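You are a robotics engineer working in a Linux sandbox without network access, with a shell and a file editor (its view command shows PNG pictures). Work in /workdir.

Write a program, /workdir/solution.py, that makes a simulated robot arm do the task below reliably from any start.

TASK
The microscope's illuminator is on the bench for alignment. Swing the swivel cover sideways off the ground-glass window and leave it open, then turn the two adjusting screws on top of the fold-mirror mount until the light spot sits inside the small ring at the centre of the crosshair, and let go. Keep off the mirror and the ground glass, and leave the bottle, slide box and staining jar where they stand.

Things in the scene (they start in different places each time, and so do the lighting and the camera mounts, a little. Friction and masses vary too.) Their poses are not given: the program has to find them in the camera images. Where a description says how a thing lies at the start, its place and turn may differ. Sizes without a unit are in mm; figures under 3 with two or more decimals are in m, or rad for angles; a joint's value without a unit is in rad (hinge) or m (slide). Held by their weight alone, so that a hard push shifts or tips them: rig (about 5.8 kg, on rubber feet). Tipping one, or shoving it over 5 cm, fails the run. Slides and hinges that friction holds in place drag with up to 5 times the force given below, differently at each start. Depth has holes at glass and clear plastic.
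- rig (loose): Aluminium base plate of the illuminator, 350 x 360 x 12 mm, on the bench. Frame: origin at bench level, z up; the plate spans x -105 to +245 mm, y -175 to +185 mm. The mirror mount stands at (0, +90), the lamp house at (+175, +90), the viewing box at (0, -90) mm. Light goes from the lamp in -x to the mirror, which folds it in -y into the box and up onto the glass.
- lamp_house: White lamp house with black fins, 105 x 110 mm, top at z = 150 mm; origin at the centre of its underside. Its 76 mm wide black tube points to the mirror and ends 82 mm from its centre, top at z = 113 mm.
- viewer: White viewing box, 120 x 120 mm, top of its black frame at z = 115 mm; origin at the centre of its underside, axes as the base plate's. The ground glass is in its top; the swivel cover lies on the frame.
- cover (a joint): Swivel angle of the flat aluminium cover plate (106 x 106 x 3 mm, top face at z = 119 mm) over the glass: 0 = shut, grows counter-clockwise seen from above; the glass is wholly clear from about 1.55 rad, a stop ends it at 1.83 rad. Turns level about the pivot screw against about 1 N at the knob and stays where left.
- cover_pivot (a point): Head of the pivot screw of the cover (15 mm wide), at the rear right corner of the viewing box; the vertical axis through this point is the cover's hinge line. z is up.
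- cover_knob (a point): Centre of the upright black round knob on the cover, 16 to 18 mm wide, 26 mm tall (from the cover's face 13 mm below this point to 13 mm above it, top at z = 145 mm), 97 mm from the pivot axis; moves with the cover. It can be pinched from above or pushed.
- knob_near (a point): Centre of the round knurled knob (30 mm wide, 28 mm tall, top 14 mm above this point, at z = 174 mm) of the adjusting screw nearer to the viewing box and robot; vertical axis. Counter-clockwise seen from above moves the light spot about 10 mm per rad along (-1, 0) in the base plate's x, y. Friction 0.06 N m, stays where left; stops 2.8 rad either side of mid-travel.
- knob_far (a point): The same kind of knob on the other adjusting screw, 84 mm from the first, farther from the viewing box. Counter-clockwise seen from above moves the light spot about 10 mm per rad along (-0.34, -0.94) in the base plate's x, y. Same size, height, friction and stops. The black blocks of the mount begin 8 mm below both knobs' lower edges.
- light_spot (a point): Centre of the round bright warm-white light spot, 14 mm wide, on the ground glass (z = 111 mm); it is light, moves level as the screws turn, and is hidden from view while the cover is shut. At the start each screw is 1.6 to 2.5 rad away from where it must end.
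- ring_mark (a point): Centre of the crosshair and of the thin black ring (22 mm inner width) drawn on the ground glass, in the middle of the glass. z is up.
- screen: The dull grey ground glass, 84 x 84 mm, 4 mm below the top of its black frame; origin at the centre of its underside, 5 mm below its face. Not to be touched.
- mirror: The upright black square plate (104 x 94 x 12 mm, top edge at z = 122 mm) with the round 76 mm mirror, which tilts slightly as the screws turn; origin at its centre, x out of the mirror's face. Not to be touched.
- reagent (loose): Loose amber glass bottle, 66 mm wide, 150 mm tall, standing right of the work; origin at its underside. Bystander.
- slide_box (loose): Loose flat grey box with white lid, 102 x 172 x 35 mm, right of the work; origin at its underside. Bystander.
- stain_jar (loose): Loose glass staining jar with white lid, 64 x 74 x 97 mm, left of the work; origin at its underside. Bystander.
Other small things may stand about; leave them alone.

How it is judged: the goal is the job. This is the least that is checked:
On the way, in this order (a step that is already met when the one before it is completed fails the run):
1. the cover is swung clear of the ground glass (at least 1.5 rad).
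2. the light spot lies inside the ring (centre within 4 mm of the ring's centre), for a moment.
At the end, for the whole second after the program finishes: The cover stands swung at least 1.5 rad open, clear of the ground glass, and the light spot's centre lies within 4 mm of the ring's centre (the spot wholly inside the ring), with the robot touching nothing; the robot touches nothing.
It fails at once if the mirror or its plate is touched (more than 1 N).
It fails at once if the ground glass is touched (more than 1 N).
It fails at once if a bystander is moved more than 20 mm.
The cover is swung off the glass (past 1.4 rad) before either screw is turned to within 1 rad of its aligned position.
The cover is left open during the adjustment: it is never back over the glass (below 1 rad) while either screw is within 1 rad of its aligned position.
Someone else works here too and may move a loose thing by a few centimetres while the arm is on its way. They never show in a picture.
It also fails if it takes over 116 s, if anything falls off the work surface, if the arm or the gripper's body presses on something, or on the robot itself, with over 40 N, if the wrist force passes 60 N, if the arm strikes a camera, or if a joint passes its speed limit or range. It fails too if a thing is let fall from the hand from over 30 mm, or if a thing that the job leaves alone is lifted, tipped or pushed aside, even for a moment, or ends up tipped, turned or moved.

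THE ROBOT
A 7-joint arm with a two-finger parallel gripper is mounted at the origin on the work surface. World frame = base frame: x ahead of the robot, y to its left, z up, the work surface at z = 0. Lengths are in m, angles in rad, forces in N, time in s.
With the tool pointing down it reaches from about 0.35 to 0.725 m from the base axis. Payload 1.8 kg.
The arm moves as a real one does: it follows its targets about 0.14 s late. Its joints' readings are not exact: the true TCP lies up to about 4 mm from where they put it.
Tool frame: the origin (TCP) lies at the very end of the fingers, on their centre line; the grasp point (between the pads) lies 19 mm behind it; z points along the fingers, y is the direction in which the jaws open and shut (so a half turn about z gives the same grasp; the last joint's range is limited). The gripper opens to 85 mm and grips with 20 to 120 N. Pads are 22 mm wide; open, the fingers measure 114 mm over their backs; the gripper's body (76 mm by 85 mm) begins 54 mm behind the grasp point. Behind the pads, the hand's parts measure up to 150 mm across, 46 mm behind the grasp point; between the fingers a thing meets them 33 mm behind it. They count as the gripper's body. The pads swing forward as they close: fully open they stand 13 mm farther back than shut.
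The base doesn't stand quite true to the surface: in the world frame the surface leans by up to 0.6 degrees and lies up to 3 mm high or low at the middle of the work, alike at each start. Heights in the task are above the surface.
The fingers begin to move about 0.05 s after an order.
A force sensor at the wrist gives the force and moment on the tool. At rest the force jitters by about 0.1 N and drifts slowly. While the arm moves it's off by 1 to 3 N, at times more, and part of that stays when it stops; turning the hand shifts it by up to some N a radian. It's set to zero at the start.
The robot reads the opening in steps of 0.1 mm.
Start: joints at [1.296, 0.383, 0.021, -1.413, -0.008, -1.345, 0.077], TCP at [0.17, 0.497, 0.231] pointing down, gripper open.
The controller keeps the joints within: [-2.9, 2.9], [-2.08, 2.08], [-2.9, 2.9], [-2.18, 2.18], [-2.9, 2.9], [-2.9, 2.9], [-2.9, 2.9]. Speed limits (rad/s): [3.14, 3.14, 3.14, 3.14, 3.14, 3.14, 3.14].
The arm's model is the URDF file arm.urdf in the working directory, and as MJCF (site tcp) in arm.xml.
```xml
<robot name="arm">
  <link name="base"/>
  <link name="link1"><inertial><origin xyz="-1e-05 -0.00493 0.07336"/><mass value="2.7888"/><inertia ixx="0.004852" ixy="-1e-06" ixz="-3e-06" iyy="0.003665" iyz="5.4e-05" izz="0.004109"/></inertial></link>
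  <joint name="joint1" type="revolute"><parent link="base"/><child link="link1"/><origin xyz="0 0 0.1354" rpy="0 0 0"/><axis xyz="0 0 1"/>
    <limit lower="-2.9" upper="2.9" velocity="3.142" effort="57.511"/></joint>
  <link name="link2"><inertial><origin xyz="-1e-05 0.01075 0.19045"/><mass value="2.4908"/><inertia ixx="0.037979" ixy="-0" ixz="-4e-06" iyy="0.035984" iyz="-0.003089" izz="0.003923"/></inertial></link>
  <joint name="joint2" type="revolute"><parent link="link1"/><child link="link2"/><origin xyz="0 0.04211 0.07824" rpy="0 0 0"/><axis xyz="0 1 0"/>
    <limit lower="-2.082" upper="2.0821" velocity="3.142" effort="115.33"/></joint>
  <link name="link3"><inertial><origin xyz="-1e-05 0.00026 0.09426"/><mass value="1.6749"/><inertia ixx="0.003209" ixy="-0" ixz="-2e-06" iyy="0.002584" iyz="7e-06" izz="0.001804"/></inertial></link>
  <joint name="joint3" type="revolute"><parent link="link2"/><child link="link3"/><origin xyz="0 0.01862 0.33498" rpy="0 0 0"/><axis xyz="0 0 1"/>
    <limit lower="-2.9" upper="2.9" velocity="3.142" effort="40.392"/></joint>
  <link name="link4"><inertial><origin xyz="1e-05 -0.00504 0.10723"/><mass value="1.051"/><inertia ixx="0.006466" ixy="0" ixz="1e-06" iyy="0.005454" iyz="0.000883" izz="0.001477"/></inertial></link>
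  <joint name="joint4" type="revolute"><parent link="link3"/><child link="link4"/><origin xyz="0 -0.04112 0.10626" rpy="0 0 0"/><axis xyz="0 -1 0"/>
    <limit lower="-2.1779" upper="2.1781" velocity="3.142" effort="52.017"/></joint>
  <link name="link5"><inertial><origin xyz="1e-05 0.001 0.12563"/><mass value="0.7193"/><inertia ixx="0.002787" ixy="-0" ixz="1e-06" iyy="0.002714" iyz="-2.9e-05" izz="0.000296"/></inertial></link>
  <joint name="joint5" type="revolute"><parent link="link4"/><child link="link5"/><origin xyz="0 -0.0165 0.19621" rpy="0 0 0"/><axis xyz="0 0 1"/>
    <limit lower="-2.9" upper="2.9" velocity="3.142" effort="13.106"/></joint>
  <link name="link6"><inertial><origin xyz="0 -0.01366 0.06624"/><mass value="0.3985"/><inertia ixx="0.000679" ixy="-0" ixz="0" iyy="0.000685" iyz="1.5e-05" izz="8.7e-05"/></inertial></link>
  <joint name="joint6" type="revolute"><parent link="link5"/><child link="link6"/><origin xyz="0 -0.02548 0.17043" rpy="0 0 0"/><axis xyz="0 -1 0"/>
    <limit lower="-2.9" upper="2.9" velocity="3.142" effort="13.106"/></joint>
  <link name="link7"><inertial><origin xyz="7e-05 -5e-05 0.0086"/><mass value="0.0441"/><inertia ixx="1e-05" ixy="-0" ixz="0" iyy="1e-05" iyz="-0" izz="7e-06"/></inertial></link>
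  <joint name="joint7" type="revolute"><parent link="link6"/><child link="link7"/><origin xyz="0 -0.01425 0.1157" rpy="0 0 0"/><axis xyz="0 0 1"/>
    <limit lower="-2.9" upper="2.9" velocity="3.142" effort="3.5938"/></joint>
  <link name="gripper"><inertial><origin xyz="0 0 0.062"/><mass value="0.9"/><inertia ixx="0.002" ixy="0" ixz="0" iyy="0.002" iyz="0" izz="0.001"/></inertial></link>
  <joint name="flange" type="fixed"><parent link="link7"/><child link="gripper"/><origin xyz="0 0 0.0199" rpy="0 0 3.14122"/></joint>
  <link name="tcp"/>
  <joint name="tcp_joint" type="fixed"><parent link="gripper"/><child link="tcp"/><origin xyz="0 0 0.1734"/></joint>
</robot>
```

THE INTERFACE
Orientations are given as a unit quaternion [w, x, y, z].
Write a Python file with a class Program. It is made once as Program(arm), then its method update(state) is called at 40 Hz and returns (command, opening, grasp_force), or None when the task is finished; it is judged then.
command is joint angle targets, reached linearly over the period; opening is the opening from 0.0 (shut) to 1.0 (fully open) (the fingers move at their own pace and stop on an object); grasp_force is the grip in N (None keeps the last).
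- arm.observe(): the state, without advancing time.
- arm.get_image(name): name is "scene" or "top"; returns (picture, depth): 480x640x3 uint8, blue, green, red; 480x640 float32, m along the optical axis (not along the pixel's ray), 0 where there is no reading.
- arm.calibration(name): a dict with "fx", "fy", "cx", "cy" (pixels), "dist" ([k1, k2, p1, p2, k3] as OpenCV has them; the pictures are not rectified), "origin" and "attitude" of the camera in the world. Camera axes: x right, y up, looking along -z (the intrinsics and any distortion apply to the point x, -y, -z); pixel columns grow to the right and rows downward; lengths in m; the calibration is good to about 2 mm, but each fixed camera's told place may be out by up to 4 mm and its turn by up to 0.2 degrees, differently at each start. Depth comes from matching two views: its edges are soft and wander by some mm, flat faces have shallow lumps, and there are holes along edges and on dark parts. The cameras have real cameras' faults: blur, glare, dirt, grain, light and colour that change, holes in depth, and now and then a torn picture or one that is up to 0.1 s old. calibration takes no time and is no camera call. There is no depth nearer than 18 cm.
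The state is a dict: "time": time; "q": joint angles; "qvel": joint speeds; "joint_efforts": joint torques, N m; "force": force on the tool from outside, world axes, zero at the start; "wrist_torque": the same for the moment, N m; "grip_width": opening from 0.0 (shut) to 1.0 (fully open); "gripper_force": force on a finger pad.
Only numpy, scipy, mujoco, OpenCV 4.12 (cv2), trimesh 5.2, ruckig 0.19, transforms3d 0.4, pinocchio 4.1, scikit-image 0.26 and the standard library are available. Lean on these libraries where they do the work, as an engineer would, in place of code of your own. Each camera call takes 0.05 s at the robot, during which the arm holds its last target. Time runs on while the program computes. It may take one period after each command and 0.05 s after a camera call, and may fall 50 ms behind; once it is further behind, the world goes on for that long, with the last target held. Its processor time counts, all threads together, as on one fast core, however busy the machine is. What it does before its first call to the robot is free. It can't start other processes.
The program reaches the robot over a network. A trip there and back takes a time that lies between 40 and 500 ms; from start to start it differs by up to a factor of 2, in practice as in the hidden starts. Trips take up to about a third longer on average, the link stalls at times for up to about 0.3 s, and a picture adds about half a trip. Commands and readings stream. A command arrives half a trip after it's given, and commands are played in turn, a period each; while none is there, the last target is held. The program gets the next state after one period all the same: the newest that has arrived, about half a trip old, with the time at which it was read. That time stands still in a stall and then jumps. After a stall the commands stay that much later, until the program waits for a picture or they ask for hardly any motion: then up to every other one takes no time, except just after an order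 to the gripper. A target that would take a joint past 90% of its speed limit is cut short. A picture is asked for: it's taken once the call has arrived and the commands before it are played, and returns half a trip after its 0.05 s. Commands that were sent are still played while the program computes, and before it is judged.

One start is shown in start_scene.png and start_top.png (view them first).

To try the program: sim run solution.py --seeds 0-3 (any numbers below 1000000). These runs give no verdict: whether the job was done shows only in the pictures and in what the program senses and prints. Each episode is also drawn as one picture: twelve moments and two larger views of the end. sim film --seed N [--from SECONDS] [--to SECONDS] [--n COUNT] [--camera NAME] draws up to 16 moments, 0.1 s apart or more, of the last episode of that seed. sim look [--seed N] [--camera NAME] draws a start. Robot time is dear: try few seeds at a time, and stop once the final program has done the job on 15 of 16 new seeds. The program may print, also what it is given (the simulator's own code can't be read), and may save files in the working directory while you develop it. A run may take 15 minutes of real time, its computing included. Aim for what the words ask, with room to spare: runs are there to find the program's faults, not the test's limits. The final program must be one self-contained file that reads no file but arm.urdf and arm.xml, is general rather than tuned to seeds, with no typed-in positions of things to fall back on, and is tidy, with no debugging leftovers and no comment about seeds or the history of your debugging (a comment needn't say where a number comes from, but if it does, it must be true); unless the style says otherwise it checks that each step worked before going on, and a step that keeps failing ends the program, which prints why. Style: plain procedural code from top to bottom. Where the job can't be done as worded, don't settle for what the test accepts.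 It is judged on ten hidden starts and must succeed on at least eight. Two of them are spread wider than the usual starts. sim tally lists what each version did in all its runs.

View /workdir/start_scene.png

View /workdir/start_top.png

```bash
cd /workdir; ls -la; cat arm.xml; sim --help; sim run --help; sim look --help; sim film --help; nproc
```

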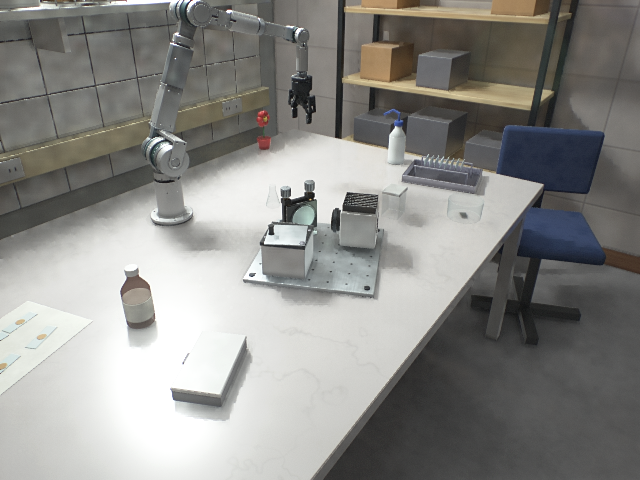

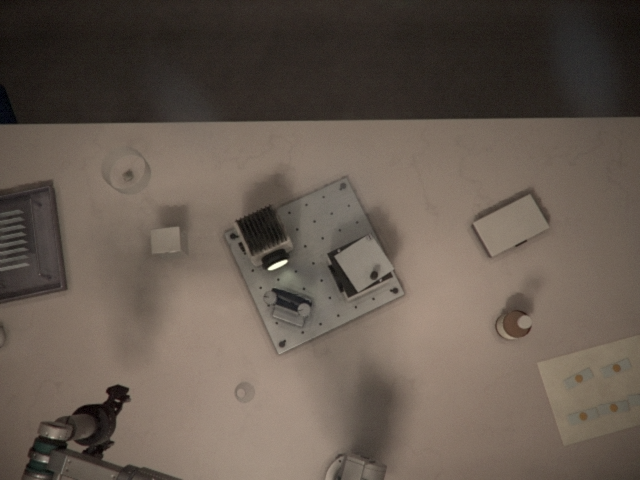

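```text
total 784
drwxr-xr-x  3 agent agent   4096 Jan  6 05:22 .
drwxr-xr-x 23 root  root    4096 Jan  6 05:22 ..
-rw-r--r--  1 agent agent   3451 Jan  1  1970 arm.urdf
-rw-r--r--  1 agent agent   2390 Jan  1  1970 arm.xml
drwxr-xr-x  2 agent agent   4096 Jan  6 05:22 pics
-rw-r--r--  1 agent agent 385979 Jan  1  1970 start_scene.png
-rw-r--r--  1 agent agent 392826 Jan  1  1970 start_top.png
<mujoco model="arm">
  <compiler angle="radian" eulerseq="XYZ"/>
  <worldbody>
    <body name="link1" pos="0 0 0.1354" euler="0 0 0">
      <joint name="joint1" axis="0 0 1" range="-2.9 2.9" armature="0.254"/>
      <inertial pos="-1e-05 -0.00493 0.07336" mass="2.7888" fullinertia="0.004852 0.003665 0.004109 -1e-06 -3e-06 5.4e-05"/>
      <body name="link2" pos="0 0.04211 0.07824" euler="0 0 0">
        <joint name="joint2" axis="0 1 0" range="-2.082 2.0821" armature="0.477"/>
        <inertial pos="-1e-05 0.01075 0.19045" mass="2.4908" fullinertia="0.037979 0.035984 0.003923 -0 -4e-06 -0.003089"/>
        <body name="link3" pos="0 0.01862 0.33498" euler="0 0 0">
          <joint name="joint3" axis="0 0 1" range="-2.9 2.9" armature="0.111"/>
          <inertial pos="-1e-05 0.00026 0.09426" mass="1.6749" fullinertia="0.003209 0.002584 0.001804 -0 -2e-06 7e-06"/>
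          <body name="link4" pos="0 -0.04112 0.10626" euler="0 0 0">
            <joint name="joint4" axis="0 -1 0" range="-2.1779 2.1781" armature="0.12"/>
            <inertial pos="1e-05 -0.00504 0.10723" mass="1.051" fullinertia="0.006466 0.005454 0.001477 0 1e-06 0.000883"/>
            <body name="link5" pos="0 -0.0165 0.19621" euler="0 0 0">
              <joint name="joint5" axis="0 0 1" range="-2.9 2.9" armature="0.0252"/>
              <inertial pos="1e-05 0.001 0.12563" mass="0.7193" fullinertia="0.002787 0.002714 0.000296 -0 1e-06 -2.9e-05"/>
              <body name="link6" pos="0 -0.02548 0.17043" euler="0 0 0">
                <joint name="joint6" axis="0 -1 0" range="-2.9 2.9" armature="0.0246"/>
                <inertial pos="0 -0.01366 0.06624" mass="0.3985" fullinertia="0.000679 0.000685 8.7e-05 -0 0 1.5e-05"/>
                <body name="link7" pos="0 -0.01425 0.1157" euler="0 0 0">
                  <joint name="joint7" axis="0 0 1" range="-2.9 2.9" armature="0.00252"/>
                  <inertial pos="7e-05 -5e-05 0.0086" mass="0.0441" fullinertia="1e-05 1e-05 7e-06 -0 0 -0"/>
                  <body name="gripper" pos="0 0 0.0199" euler="0 0 3.14122">
                    <inertial pos="0 0 0.062" mass="0.9" diaginertia="0.002 0.002 0.001"/>
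                    <site name="tcp" pos="0 0 0.1734"/>
                  </body>
                </body>
              </body>
            </body>
          </body>
        </body>
      </body>
    </body>
  </worldbody>
</mujoco>usage: sim [-h] {run,look,film,tally} ...

positional arguments:
  {run,look,film,tally}

options:
  -h, --help            show this help message and exit
usage: sim run [-h] [--seeds SEEDS] [--film] program

positional arguments:
  program

options:
  -h, --help     show this help message and exit
  --seeds SEEDS
  --film
usage: sim look [-h] [--seed SEED] [--camera CAMERA]

options:
  -h, --help       show this help message and exit
  --seed SEED
  --camera CAMERA
usage: sim film [-h] [--seed SEED] [--from START] [--to STOP] [--n N]
                [--camera CAMERA]

options:
  -h, --help       show this help message and exit
  --seed SEED
  --from START
  --to STOP
  --n N
  --camera CAMERA
4
```

```bash
cd /workdir; mkdir -p data; cat > cap.py <<'E'
import numpy as np, pickle, time, os
class Program:
    def __init__(s, arm):
        s.arm=arm
        d={}
        d['st']=arm.observe()
        for n in ('top','scene'):
            d[n+'_cal']=arm.calibration(n)
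            d[n]=[]
            for i in range(4):
                d[n].append(arm.get_image(n)); print(n, arm.observe()['time'])
        k=len(os.listdir('data'))
        pickle.dump(d,open('data/c%d.pkl'%k,'wb'))
        print(k,d['top_cal'],d['scene_cal'],d['st'])
    def update(s,st): return None
E
sim run cap.py --seeds 0-5; ls data pics
```

```text
seed 0: ran (4.43 s)
  peaks (forces smoothed over 0.04 s; joint_speed as a share of its limit): {'wrist_N': 0.43, 'joint_speed': 0.02}
  printed:
    top 0.2667
    top 0.7
    top 1.0583
    top 1.4417
    scene 1.8583
    scene 2.2333
    scene 2.625
    scene 3.025
    2 {'fx': 609.3333333333333, 'fy': 609.3333333333333, 'cx': 327.23333333333335, 'cy': 253.1, 'dist': array([-0.0038,  0.    ,  0.    ,  0.    ,  0.    ]), 'origin': array([0.22593746, 0.03840153, 1.57101021]), 'attitude': array([ 0.71059615,  0.07602601, -0.07389464, -0.69556649])} {'fx': 489.59, 'fy': 489.59, 'cx': 316.41, 'cy': 217.19, 'dist': array([0., 0., 0., 0., 0.]), 'origin': array([ 1.26004323, -0.92373043,  0.77048322]), 'attitude': array([0.81442432, 0.48430039, 0.15735672, 0.27821756])} {'time': 0.0, 'q': array([ 1.29413919e+00,  3.83438916e-01,  2.57874124e-02, -1.41386365e+00,
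           -5.29800029e-04, -1.34212013e+00,  7.50153216e-02]), 'qvel': array([ 5.03520285e-03, -2.02323689e-03,  6.39805200e-04,  7.37251786e-05,
            3.75978254e-03,  1.42464671e-02,  2.60894372e-05]), 'joint_efforts': array([-1.12981757e-01, -2.26225265e+01, -7.96443734e-01,  1.08224943e+01,
           -4.30516272e-01, -9.88280441e-02,  1.58283024e-02]), 'force': array([0., 0., 0.]), 'wrist_torque': array([-0.00285796, -0.00184863, -0.00429883]), 'gripper_force': 0.0, 'grip_width': 1.0001405152224825}
seed 1: ran (4.85 s)
  peaks (forces smoothed over 0.04 s; joint_speed as a share of its limit): {'wrist_N': 0.43, 'joint_speed': 0.02}
  printed:
    top 0.3
    top 0.775
    top 1.1917
    top 1.6667
    scene 2.0917
    scene 2.5417
    scene 2.9833
    scene 3.4167
    3 {'fx': 609.3333333333333, 'fy': 609.3333333333333, 'cx': 327.23333333333335, 'cy': 253.1, 'dist': array([-0.0038,  0.    ,  0.    ,  0.    ,  0.    ]), 'origin': array([0.22788883, 0.05839782, 1.55459071]), 'attitude': array([-0.6701067 , -0.07533666,  0.07844315,  0.73425341])} {'fx': 489.59, 'fy': 489.59, 'cx': 316.41, 'cy': 217.19, 'dist': array([0., 0., 0., 0., 0.]), 'origin': array([ 1.24331205, -0.90357725,  0.77280876]), 'attitude': array([0.82524926, 0.47418757, 0.15688764, 0.26362108])} {'time': 0.0, 'q': array([ 1.29416300e+00,  3.83460736e-01,  2.57542089e-02, -1.41388735e+00,
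           -5.23074324e-04, -1.34205715e+00,  7.49682617e-02]), 'qvel': array([ 0.00518358, -0.00164642,  0.00257561,  0.00095149,  0.00388715,
            0.0134763 ,  0.00031678]), 'joint_efforts': array([-1.10678405e-01, -2.26053874e+01, -7.88204331e-01,  1.08428965e+01,
           -4.15248955e-01, -9.22454186e-02,  1.55599497e-02]), 'force': array([0., 0., 0.]), 'wrist_torque': array([ 0.00424213, -0.00970579,  0.00287156]), 'gripper_force': 0.0, 'grip_width': 1.0001405152224825}
seed 2: ran (4.5 s)
  peaks (forces smoothed over 0.04 s; joint_speed as a share of its limit): {'wrist_N': 0.43, 'joint_speed': 0.02}
  printed:
    top 0.275
    top 0.65
    top 1.0667
    top 1.4667
    scene 1.8833
    scene 2.2833
    scene 2.6833
    scene 3.075
    1 {'fx': 609.3333333333333, 'fy': 609.3333333333333, 'cx': 327.23333333333335, 'cy': 253.1, 'dist': array([-0.0038,  0.    ,  0.    ,  0.    ,  0.    ]), 'origin': array([0.22396214, 0.03070048, 1.55344752]), 'attitude': array([ 0.74186092,  0.08110982, -0.06988944, -0.66195093])} {'fx': 489.59, 'fy': 489.59, 'cx': 316.41, 'cy': 217.19, 'dist': array([0., 0., 0., 0., 0.]), 'origin': array([ 1.23323057, -0.89908772,  0.76691216]), 'attitude': array([0.81467262, 0.48960441, 0.15019961, 0.2720958 ])} {'time': 0.0, 'q': array([ 1.29419504e+00,  3.83461551e-01,  2.57695217e-02, -1.41386587e+00,
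           -5.48977772e-04, -1.34203805e+00,  7.49841289e-02]), 'qvel': array([ 6.68234035e-03, -1.24159488e-03,  2.08816744e-03, -6.65979170e-04,
            3.76189245e-03,  1.29585820e-02,  3.13697075e-06]), 'joint_efforts': array([-1.13290953e-01, -2.26211192e+01, -8.13820112e-01,  1.08223073e+01,
           -4.25820825e-01, -9.76648359e-02, -2.71037317e-03]), 'force': array([0., 0., 0.]), 'wrist_torque': array([ 0.00106836,  0.00557373, -0.00303566]), 'gripper_force': 0.0, 'grip_width': 1.0001405152224825}
seed 3: ran (4.55 s)
  peaks (forces smoothed over 0.04 s; joint_speed as a share of its limit): {'wrist_N': 0.43, 'joint_speed': 0.02}
  printed:
    top 0.2833
    top 0.7
    top 1.0833
    top 1.4667
    scene 1.8833
    scene 2.3167
    scene 2.725
    scene 3.1333
    0 {'fx': 609.3333333333333, 'fy': 609.3333333333333, 'cx': 327.23333333333335, 'cy': 253.1, 'dist': array([-0.0038,  0.    ,  0.    ,  0.    ,  0.    ]), 'origin': array([0.25286002, 0.02690803, 1.58697075]), 'attitude': array([ 0.70915668,  0.06665832, -0.06083346, -0.69925157])} {'fx': 489.59, 'fy': 489.59, 'cx': 316.41, 'cy': 217.19, 'dist': array([0., 0., 0., 0., 0.]), 'origin': array([ 1.24958278, -0.89975222,  0.76756304]), 'attitude': array([0.8147859 , 0.48597109, 0.15935079, 0.27306292])} {'time': 0.0, 'q': array([ 1.29417195e+00,  3.83457267e-01,  2.57457416e-02, -1.41386858e+00,
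           -4.91030149e-04, -1.34206970e+00,  7.49916365e-02]), 'qvel': array([ 0.00615271, -0.00104134,  0.00127988, -0.00042974,  0.00327032,
            0.01208877, -0.00012918]), 'joint_efforts': array([-9.58902720e-02, -2.26138002e+01, -8.04871962e-01,  1.08066550e+01,
           -4.26266412e-01, -8.77168566e-02,  1.91369588e-02]), 'force': array([0., 0., 0.]), 'wrist_torque': array([-0.00282332, -0.00392492, -0.00600189]), 'gripper_force': 0.0, 'grip_width': 1.0001405152224825}
seed 4: ran (4.22 s)
  peaks (forces smoothed over 0.04 s; joint_speed as a share of its limit): {'wrist_N': 0.43, 'joint_speed': 0.02}
  printed:
    top 0.25
    top 0.6167
    top 0.9917
    top 1.3417
    scene 1.7333
    scene 2.1
    scene 2.4583
    scene 2.8167
    5 {'fx': 609.3333333333333, 'fy': 609.3333333333333, 'cx': 327.23333333333335, 'cy': 253.1, 'dist': array([-0.0038,  0.    ,  0.    ,  0.    ,  0.    ]), 'origin': array([0.24399131, 0.02940004, 1.57923399]), 'attitude': array([-0.69281033, -0.07778343,  0.07240214,  0.71324716])} {'fx': 489.59, 'fy': 489.59, 'cx': 316.41, 'cy': 217.19, 'dist': array([0., 0., 0., 0., 0.]), 'origin': array([ 1.27334899, -0.90846292,  0.76026921]), 'attitude': array([0.80291529, 0.49340101, 0.16434799, 0.29132838])} {'time': 0.0, 'q': array([ 1.29416861e+00,  3.83461738e-01,  2.57627985e-02, -1.41384949e+00,
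           -5.18107810e-04, -1.34207132e+00,  7.49399699e-02]), 'qvel': array([ 0.00575648, -0.00205359,  0.0010143 ,  0.00031302,  0.00365946,
            0.01250288, -0.00013181]), 'joint_efforts': array([-1.07140280e-01, -2.26349899e+01, -8.11135155e-01,  1.08254504e+01,
           -4.34063213e-01, -7.51015241e-02, -6.86232451e-03]), 'force': array([0., 0., 0.]), 'wrist_torque': array([ 0.01114801, -0.00800697,  0.01197169]), 'gripper_force': 0.0, 'grip_width': 1.0001405152224825}
seed 5: ran (3.7 s)
  peaks (forces smoothed over 0.04 s; joint_speed as a share of its limit): {'wrist_N': 0.43, 'joint_speed': 0.02}
  printed:
    top 0.2167
    top 0.5083
    top 0.7917
    top 1.0833
    scene 1.4
    scene 1.7167
    scene 1.9833
    scene 2.325
    4 {'fx': 609.3333333333333, 'fy': 609.3333333333333, 'cx': 327.23333333333335, 'cy': 253.1, 'dist': array([-0.0038,  0.    ,  0.    ,  0.    ,  0.    ]), 'origin': array([0.23046204, 0.03795825, 1.58627309]), 'attitude': array([-0.70142043, -0.07242048,  0.07257517,  0.70533503])} {'fx': 489.59, 'fy': 489.59, 'cx': 316.41, 'cy': 217.19, 'dist': array([0., 0., 0., 0., 0.]), 'origin': array([ 1.27128008, -0.90379525,  0.76806529]), 'attitude': array([0.81266011, 0.48682503, 0.16140208, 0.27664836])} {'time': 0.0, 'q': array([ 1.29417375e+00,  3.83436493e-01,  2.57566077e-02, -1.41390489e+00,
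           -5.13584942e-04, -1.34210124e+00,  7.49327588e-02]), 'qvel': array([ 5.55217636e-03, -2.50243029e-03,  1.78865606e-03,  5.79081462e-05,
            3.71755988e-03,  1.14264324e-02, -7.20085473e-04]), 'joint_efforts': array([ -0.09999159, -22.63915274,  -0.79542687,  10.79876592,
            -0.43715601,  -0.10192131,   0.02282252]), 'force': array([0., 0., 0.]), 'wrist_torque': array([-0.00094213,  0.0025218 ,  0.00404247]), 'gripper_force': 0.0, 'grip_width': 1.0001405152224825}
6 run
data:
c0.pkl
c1.pkl
c2.pkl
c3.pkl
c4.pkl
c5.pkl

pics:
```

```bash
cd /workdir; cat > v.py <<'E'
import pickle,numpy as np,cv2
from transforms3d.quaternions import quat2mat
def proj(c,P):
    p=(P-c['origin'])@quat2mat(c['attitude'])*[1,-1,-1]
    x=p[...,:2]/p[...,2:];x=x*(1+c['dist'][0]*(x**2).sum(-1,keepdims=True))
    return x*[c['fx'],c['fy']]+[c['cx'],c['cy']]
rows=[];rows2=[]
for k in range(6):
    d=pickle.load(open(f'data/c{k}.pkl','rb'))
    r=[]
    for n in('top','scene'):
        u,v=proj(d[n+'_cal'],np.array([.56,0.03,.08])).astype(int)
        im=d[n][0][0][v-110:v+110,u-120:u+120]
        de=d[n][0][1][v-110:v+110,u-120:u+120]
        c=d[n+'_cal'];vv,uu=np.mgrid[v-110:v+110,u-120:u+120]
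        P=np.stack([(uu-c['cx'])/c['fx']*de,-(vv-c['cy'])/c['fy']*de,-de],-1)@quat2mat(c['attitude']).T+c['origin']
        h=cv2.applyColorMap(np.clip((P[...,2]+.01)/.2*255,0,255).astype('uint8'),cv2.COLORMAP_TURBO);h[de==0]=0
        r+=[cv2.resize(im,None,fx=2,fy=2,interpolation=cv2.INTER_CUBIC),cv2.resize(h,None,fx=2,fy=2,interpolation=cv2.INTER_NEAREST)]
    rows.append(np.hstack(r))
cv2.imwrite('a.png',np.vstack(rows[:3]));cv2.imwrite('b.png',np.vstack(rows[3:]))
E
python v.py
```

View /workdir/a.png

View /workdir/b.png

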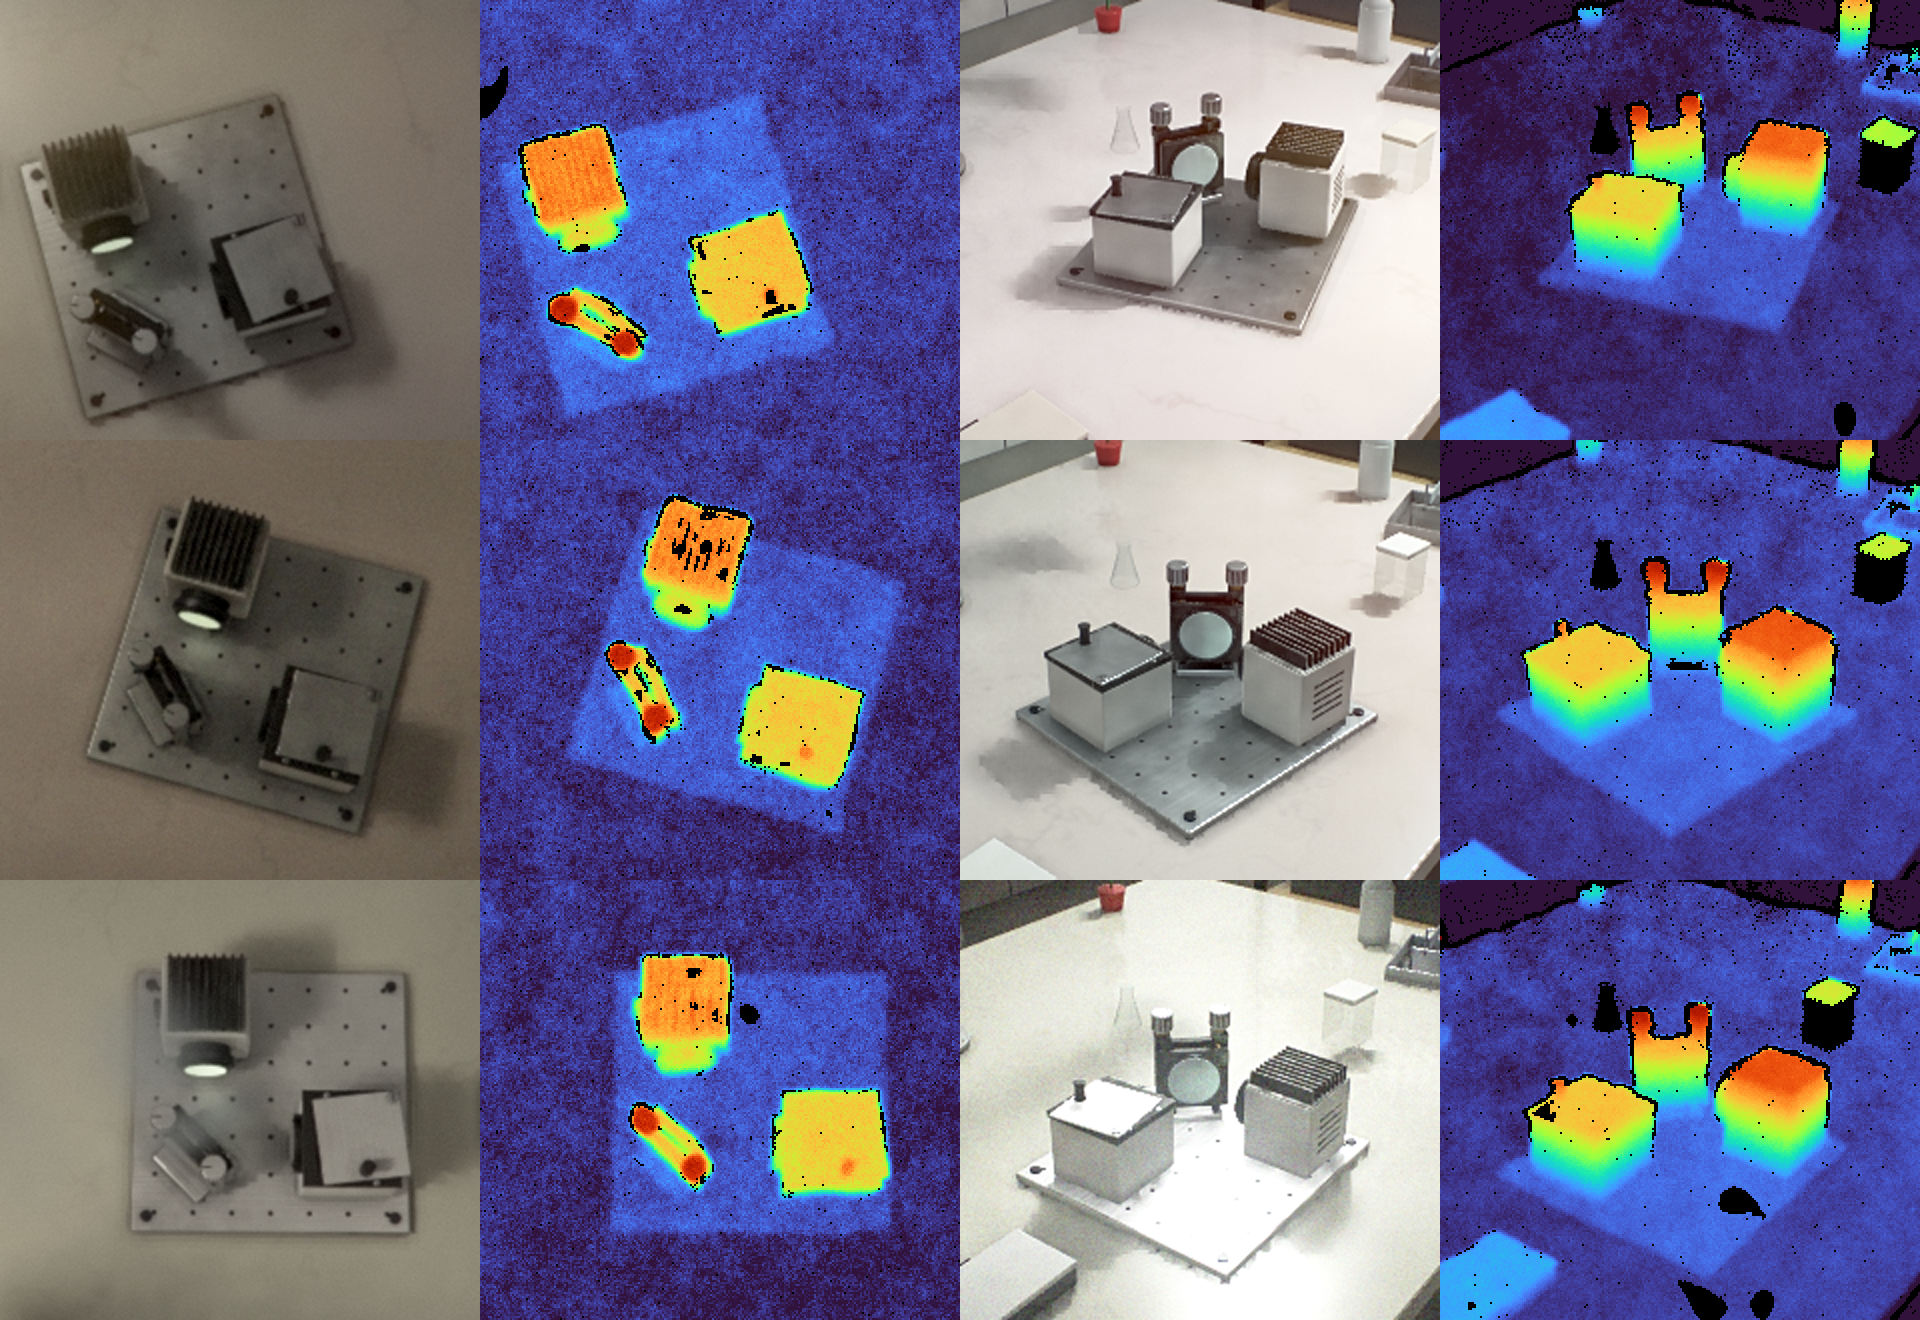

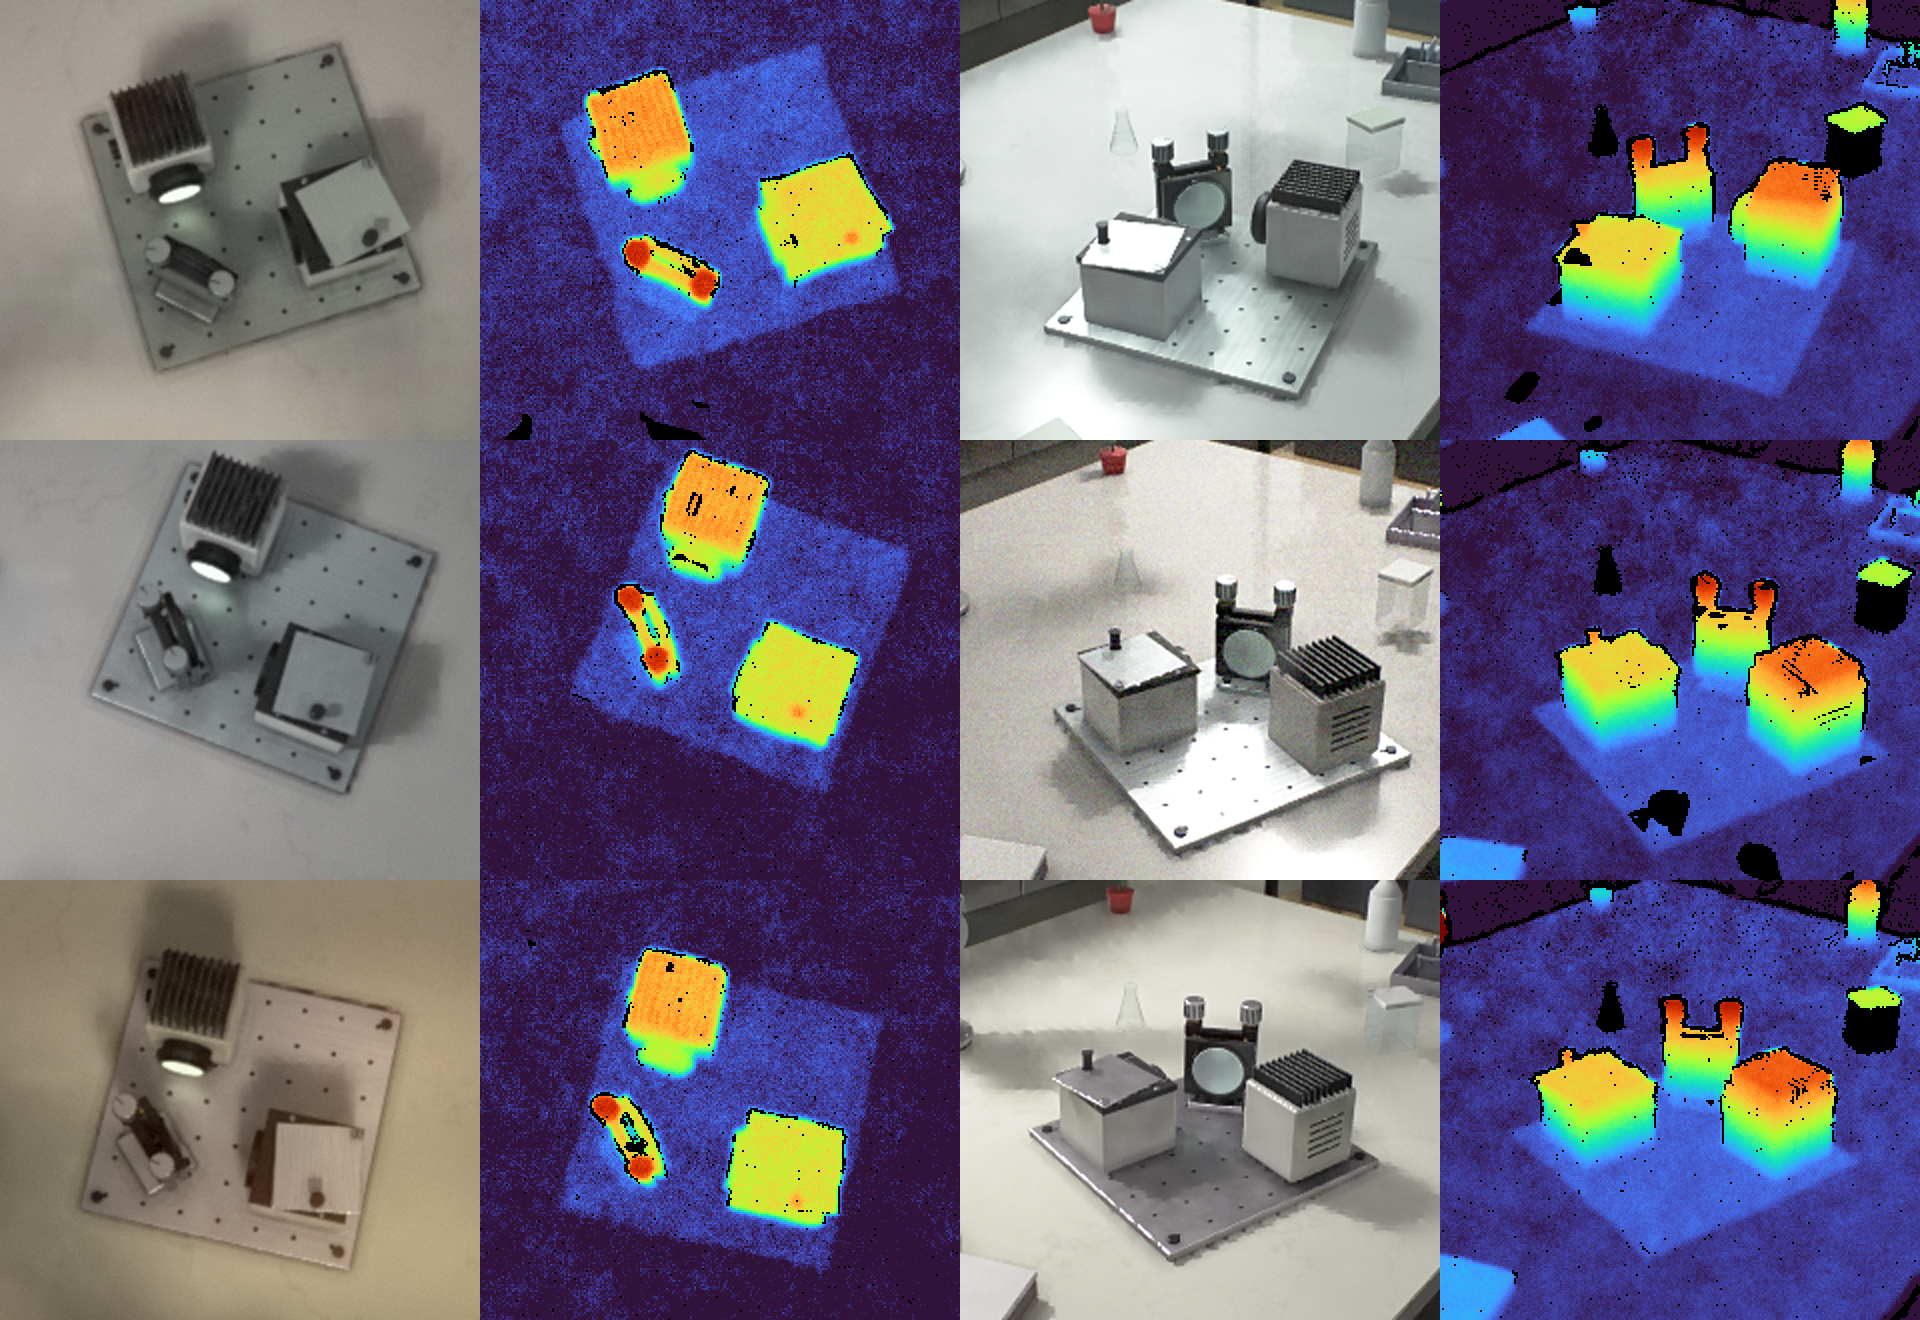

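```bash
cd /workdir; cat > p1.py <<'E'
import pickle,numpy as np,cv2,time
from transforms3d.quaternions import quat2mat
from scipy.optimize import minimize
from scipy.ndimage import map_coordinates
def proj(c,P):
    p=(P-c['origin'])@quat2mat(c['attitude'])*[1,-1,-1]
    x=p[...,:2]/p[...,2:];x=x*(1+c['dist'][0]*(x**2).sum(-1,keepdims=True))
    return x*[c['fx'],c['fy']]+[c['cx'],c['cy']]
def rays(c):
    v,u=np.mgrid[:480,:640]
    K=np.array([[c['fx'],0,c['cx']],[0,c['fy'],c['cy']],[0,0,1]])
    x=cv2.undistortPoints(np.stack([u,v],-1).reshape(-1,1,2).astype('f4'),K,c['dist']).reshape(480,640,2)
    return np.dstack([x[...,0],-x[...,1],-np.ones((480,640))])@quat2mat(c['attitude']).T
def rz(a): return np.array([[np.cos(a),-np.sin(a),0],[np.sin(a),np.cos(a),0],[0,0,1]])
def w(p,P): return P@rz(p[2]).T+[p[0],p[1],0]
def ortho(c,im,p,z,xr=(-.13,.27),yr=(-.2,.2),s=.0005):
    X,Y=np.meshgrid(np.arange(xr[1],xr[0],-s),np.arange(yr[1],yr[0],-s),indexing='ij')
    uv=proj(c,w(p,np.dstack([X,Y,X*0+z]))).astype('f4')
    return cv2.remap(im,uv[...,0],uv[...,1],cv2.INTER_CUBIC)
if __name__=='__main__':
  out=[]
  for k in range(6):
    d=pickle.load(open(f'data/c{k}.pkl','rb'));c=d['top_cal']
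    D=np.array([x[1] for x in d['top']]);print('frame noise',np.std((D[0]-D[1])[(D[0]>0)&(D[1]>0)&(abs(D[0]-D[1])<.03)]));D[D==0]=np.nan;D=np.nanmedian(D,0)
    P=rays(c)*D[...,None]+c['origin']
    m=(abs(P[...,2])<.03)&(P[...,0]>.15)&(P[...,0]<.9)&(abs(P[...,1])<.5)
    Q=P[m];keep=np.ones(len(Q),bool);A=np.c_[Q[:,:2]-[.55,0],np.ones(len(Q))]
    for i in range(6):
        co=np.linalg.lstsq(A[keep],Q[keep,2],rcond=None)[0];keep=abs(A@co-Q[:,2])<.005
    H=P[...,2]-(P[...,:2]-[.55,0])@co[:2]-co[2]
    lab=cv2.connectedComponentsWithStats((cv2.medianBlur(np.nan_to_num(H).astype('f4'),5)>.007).astype('uint8'))
    u,v=proj(c,np.array([.58,.03,.01])).astype(int);M=lab[1]==lab[1][v,u]
    R=rays(c)[M&(H<.02)];Q=c['origin']+R*((.012-c['origin'][2])/R[:,2:])
    (x,y),sz,a=cv2.minAreaRect(Q[:,:2].astype('f4'));a=np.radians((a+45)%90-45)
    p=np.array([x,y,a]);p[:2]-=(rz(a)@[.07,.005,0])[:2]
    im=np.mean([x[0] for x in d['top']],0).astype('f4')
    # dots
    g=np.log(im.mean(2)+5);dog=cv2.GaussianBlur(g,(0,0),2.5)-cv2.GaussianBlur(g,(0,0),1)
    print(k,co,p,sz)
    o=ortho(c,im,p,.012);out.append(np.clip(o/np.percentile(o,99)*255,0,255))
    np.save(f'data/p{k}.npy',p)
  cv2.imwrite('a.png',np.vstack([np.hstack(out[:2]),np.hstack(out[2:4])]))
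E
python p1.py 2>&1 | grep -v -i warn
```

View /workdir/a.png

```text
  D=np.array([x[1] for x in d['top']]);print('frame noise',np.std((D[0]-D[1])[(D[0]>0)&(D[1]>0)&(abs(D[0]-D[1])<.03)]));D[D==0]=np.nan;D=np.nanmedian(D,0)
frame noise 0.007672492
0 [0.00540426 0.00124159 0.00196508] [0.47709314 0.08438753 0.28896506] (0.3767487108707428, 0.3626558184623718)
frame noise 0.007871913
1 [ 0.00772722  0.00542122 -0.00180891] [ 0.51536277  0.01183167 -0.16491665] (0.36312344670295715, 0.3832190930843353)
frame noise 0.008052822
2 [ 0.00479909  0.00408212 -0.00332097] [ 0.52252461 -0.01466947  0.02116582] (0.37756749987602234, 0.36403360962867737)
frame noise 0.0075077373
3 [ 0.0066299   0.00768908 -0.00557902] [ 0.54748573 -0.00599751  0.20742491] (0.38321471214294434, 0.3766634166240692)
frame noise 0.008184585
4 [ 0.0072482   0.00408939 -0.00927326] [ 0.57392918  0.0174859  -0.37363364] (0.36015793681144714, 0.38685479760169983)
frame noise 0.008046628
5 [ 0.00680006  0.00538581 -0.01025607] [ 0.50663742  0.03843698 -0.25344052] (0.3600016236305237, 0.378439724445343)
```

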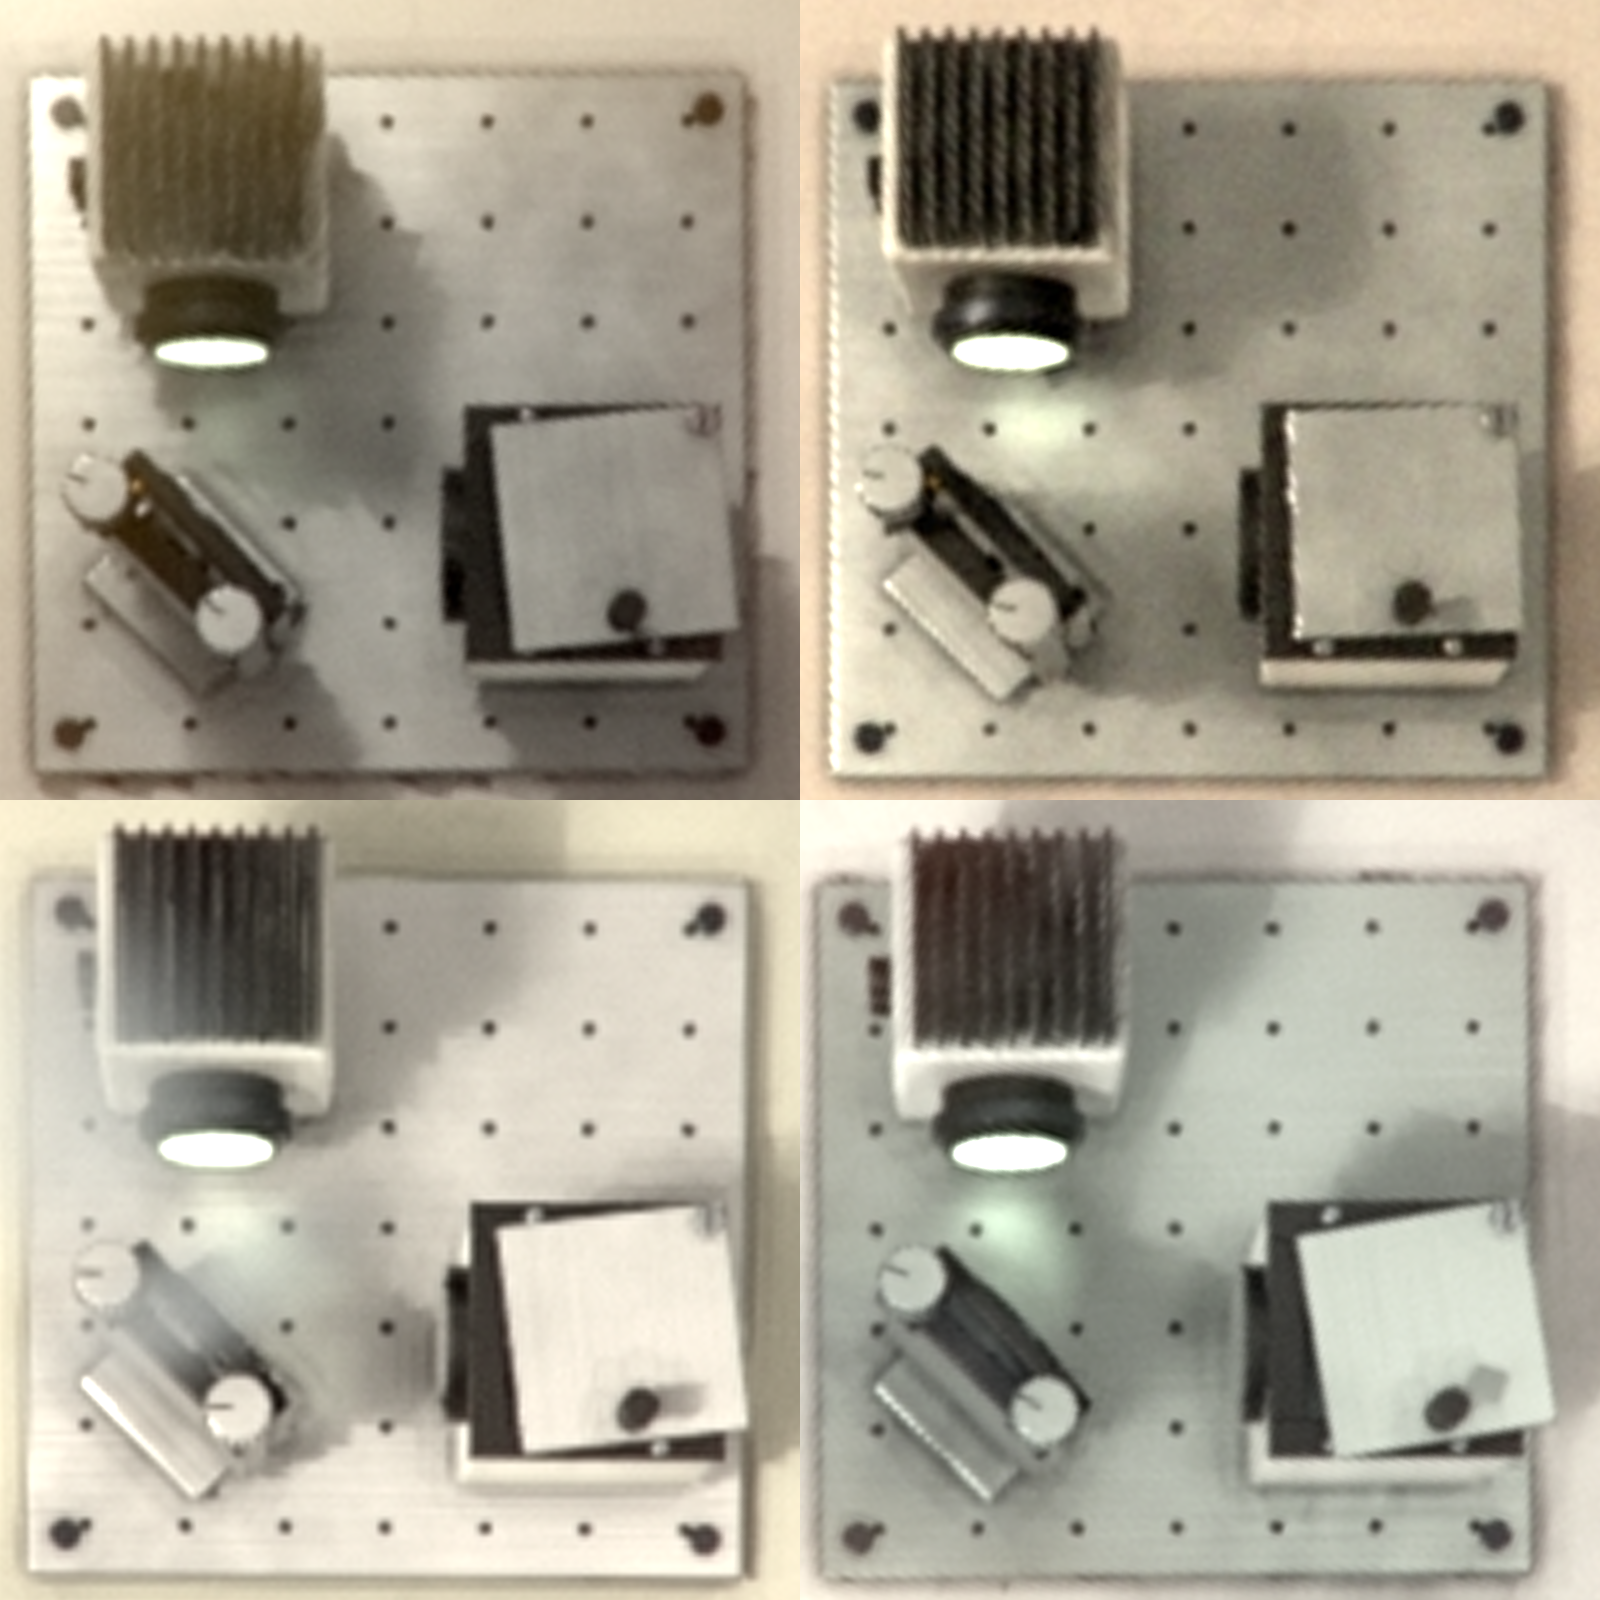

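```bash
cd /workdir; cat > p2.py <<'E'
from p1 import *
import warnings;warnings.simplefilter('ignore')
HO=np.array([[x,y,.012] for x in np.arange(-.08,.221,.05) for y in np.arange(-.145,.156,.05)])
hx,hy=HO[:,0],HO[:,1]
HO=HO[~((hx>.1)&(hy>.02))&~((abs(hx)<.075)&(hy<-.01))&~((hx<.06)&(hx>-.07)&(hy>.03))&~((abs(hx-.07)>.14)&(abs(hy-.005)>.14))]
print(len(HO))
O={z:[] for z in(.174,.145,.121,.012)}
for k in range(6):
    d=pickle.load(open(f'data/c{k}.pkl','rb'));p0=np.load(f'data/p{k}.npy')
    for n in('scene','top'):
        c=d[n+'_cal'];im=np.mean([x[0] for x in d[n]],0).astype('f4')
        g=np.log(im.mean(2)+5);dog=cv2.GaussianBlur(g,(0,0),2)-cv2.GaussianBlur(g,(0,0),.9)
        G=np.array(np.meshgrid(np.arange(-.016,.0161,.002),np.arange(-.016,.0161,.002),np.arange(-.04,.041,.01))).reshape(3,-1).T+p0
        def sc(p):
            uv=proj(c,w(p,HO));return -np.tanh(map_coordinates(dog,uv.T[::-1],order=1)/.1).mean()
        p=G[np.argmin([sc(p) for p in G])]
        r=minimize(sc,p,method='Nelder-Mead',options=dict(initial_simplex=p+np.r_[np.zeros((1,3)),np.diag([.001,.001,.005])],xatol=1e-4));p=r.x
        print(k,n,p.round(4),r.fun)
    np.save(f'data/f{k}.npy',p)
    for z in O:
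        o=ortho(c,im,p,z,(-.1,.1),(-.2,.2));O[z].append(np.clip(o/np.percentile(o,99)*255,0,255))
def grid(o):
    o=np.ascontiguousarray(o)
    for i in range(0,800,100):cv2.line(o,(i,0),(i,400),(0,0,255),1)
    for i in range(0,400,100):cv2.line(o,(0,i),(800,i),(0,0,255),1)
    return o
cv2.imwrite('a.png',np.vstack([np.hstack([grid(np.mean(O[.174],0)),grid(np.mean(O[.121],0))]),np.hstack([grid(O[.145][1]),grid(O[.145][3])]),np.hstack([grid(O[.121][1]),grid(O[.121][5])])]))
E
python p2.py
```

View /workdir/a.png

```text
22
0 scene [0.4687 0.0782 0.3021] -0.5383630394935608
0 top [0.4662 0.0814 0.2951] -0.9793439507484436
1 scene [ 0.4971  0.0168 -0.1733] -0.48615071177482605
1 top [ 0.5013  0.0145 -0.164 ] -0.9893357753753662
2 scene [ 0.5404 -0.0078 -0.0285] -0.24882479012012482
2 top [ 0.5089 -0.0134  0.0135] -0.9731921553611755
3 scene [ 0.5394 -0.0092  0.2047] -0.6166198253631592
3 top [ 0.5322 -0.0017  0.2125] -0.9776513576507568
4 scene [ 0.5587  0.0154 -0.3556] -0.6168653964996338
4 top [ 0.5597  0.0223 -0.3814] -0.9645093679428101
5 scene [ 0.4933  0.0417 -0.2463] -0.7427350878715515
5 top [ 0.4941  0.042  -0.2545] -0.9749419689178467
[ WARN:0@1.939] global loadsave.cpp:1063 imwrite_ Unsupported depth image for selected encoder is fallbacked to CV_8U.
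```

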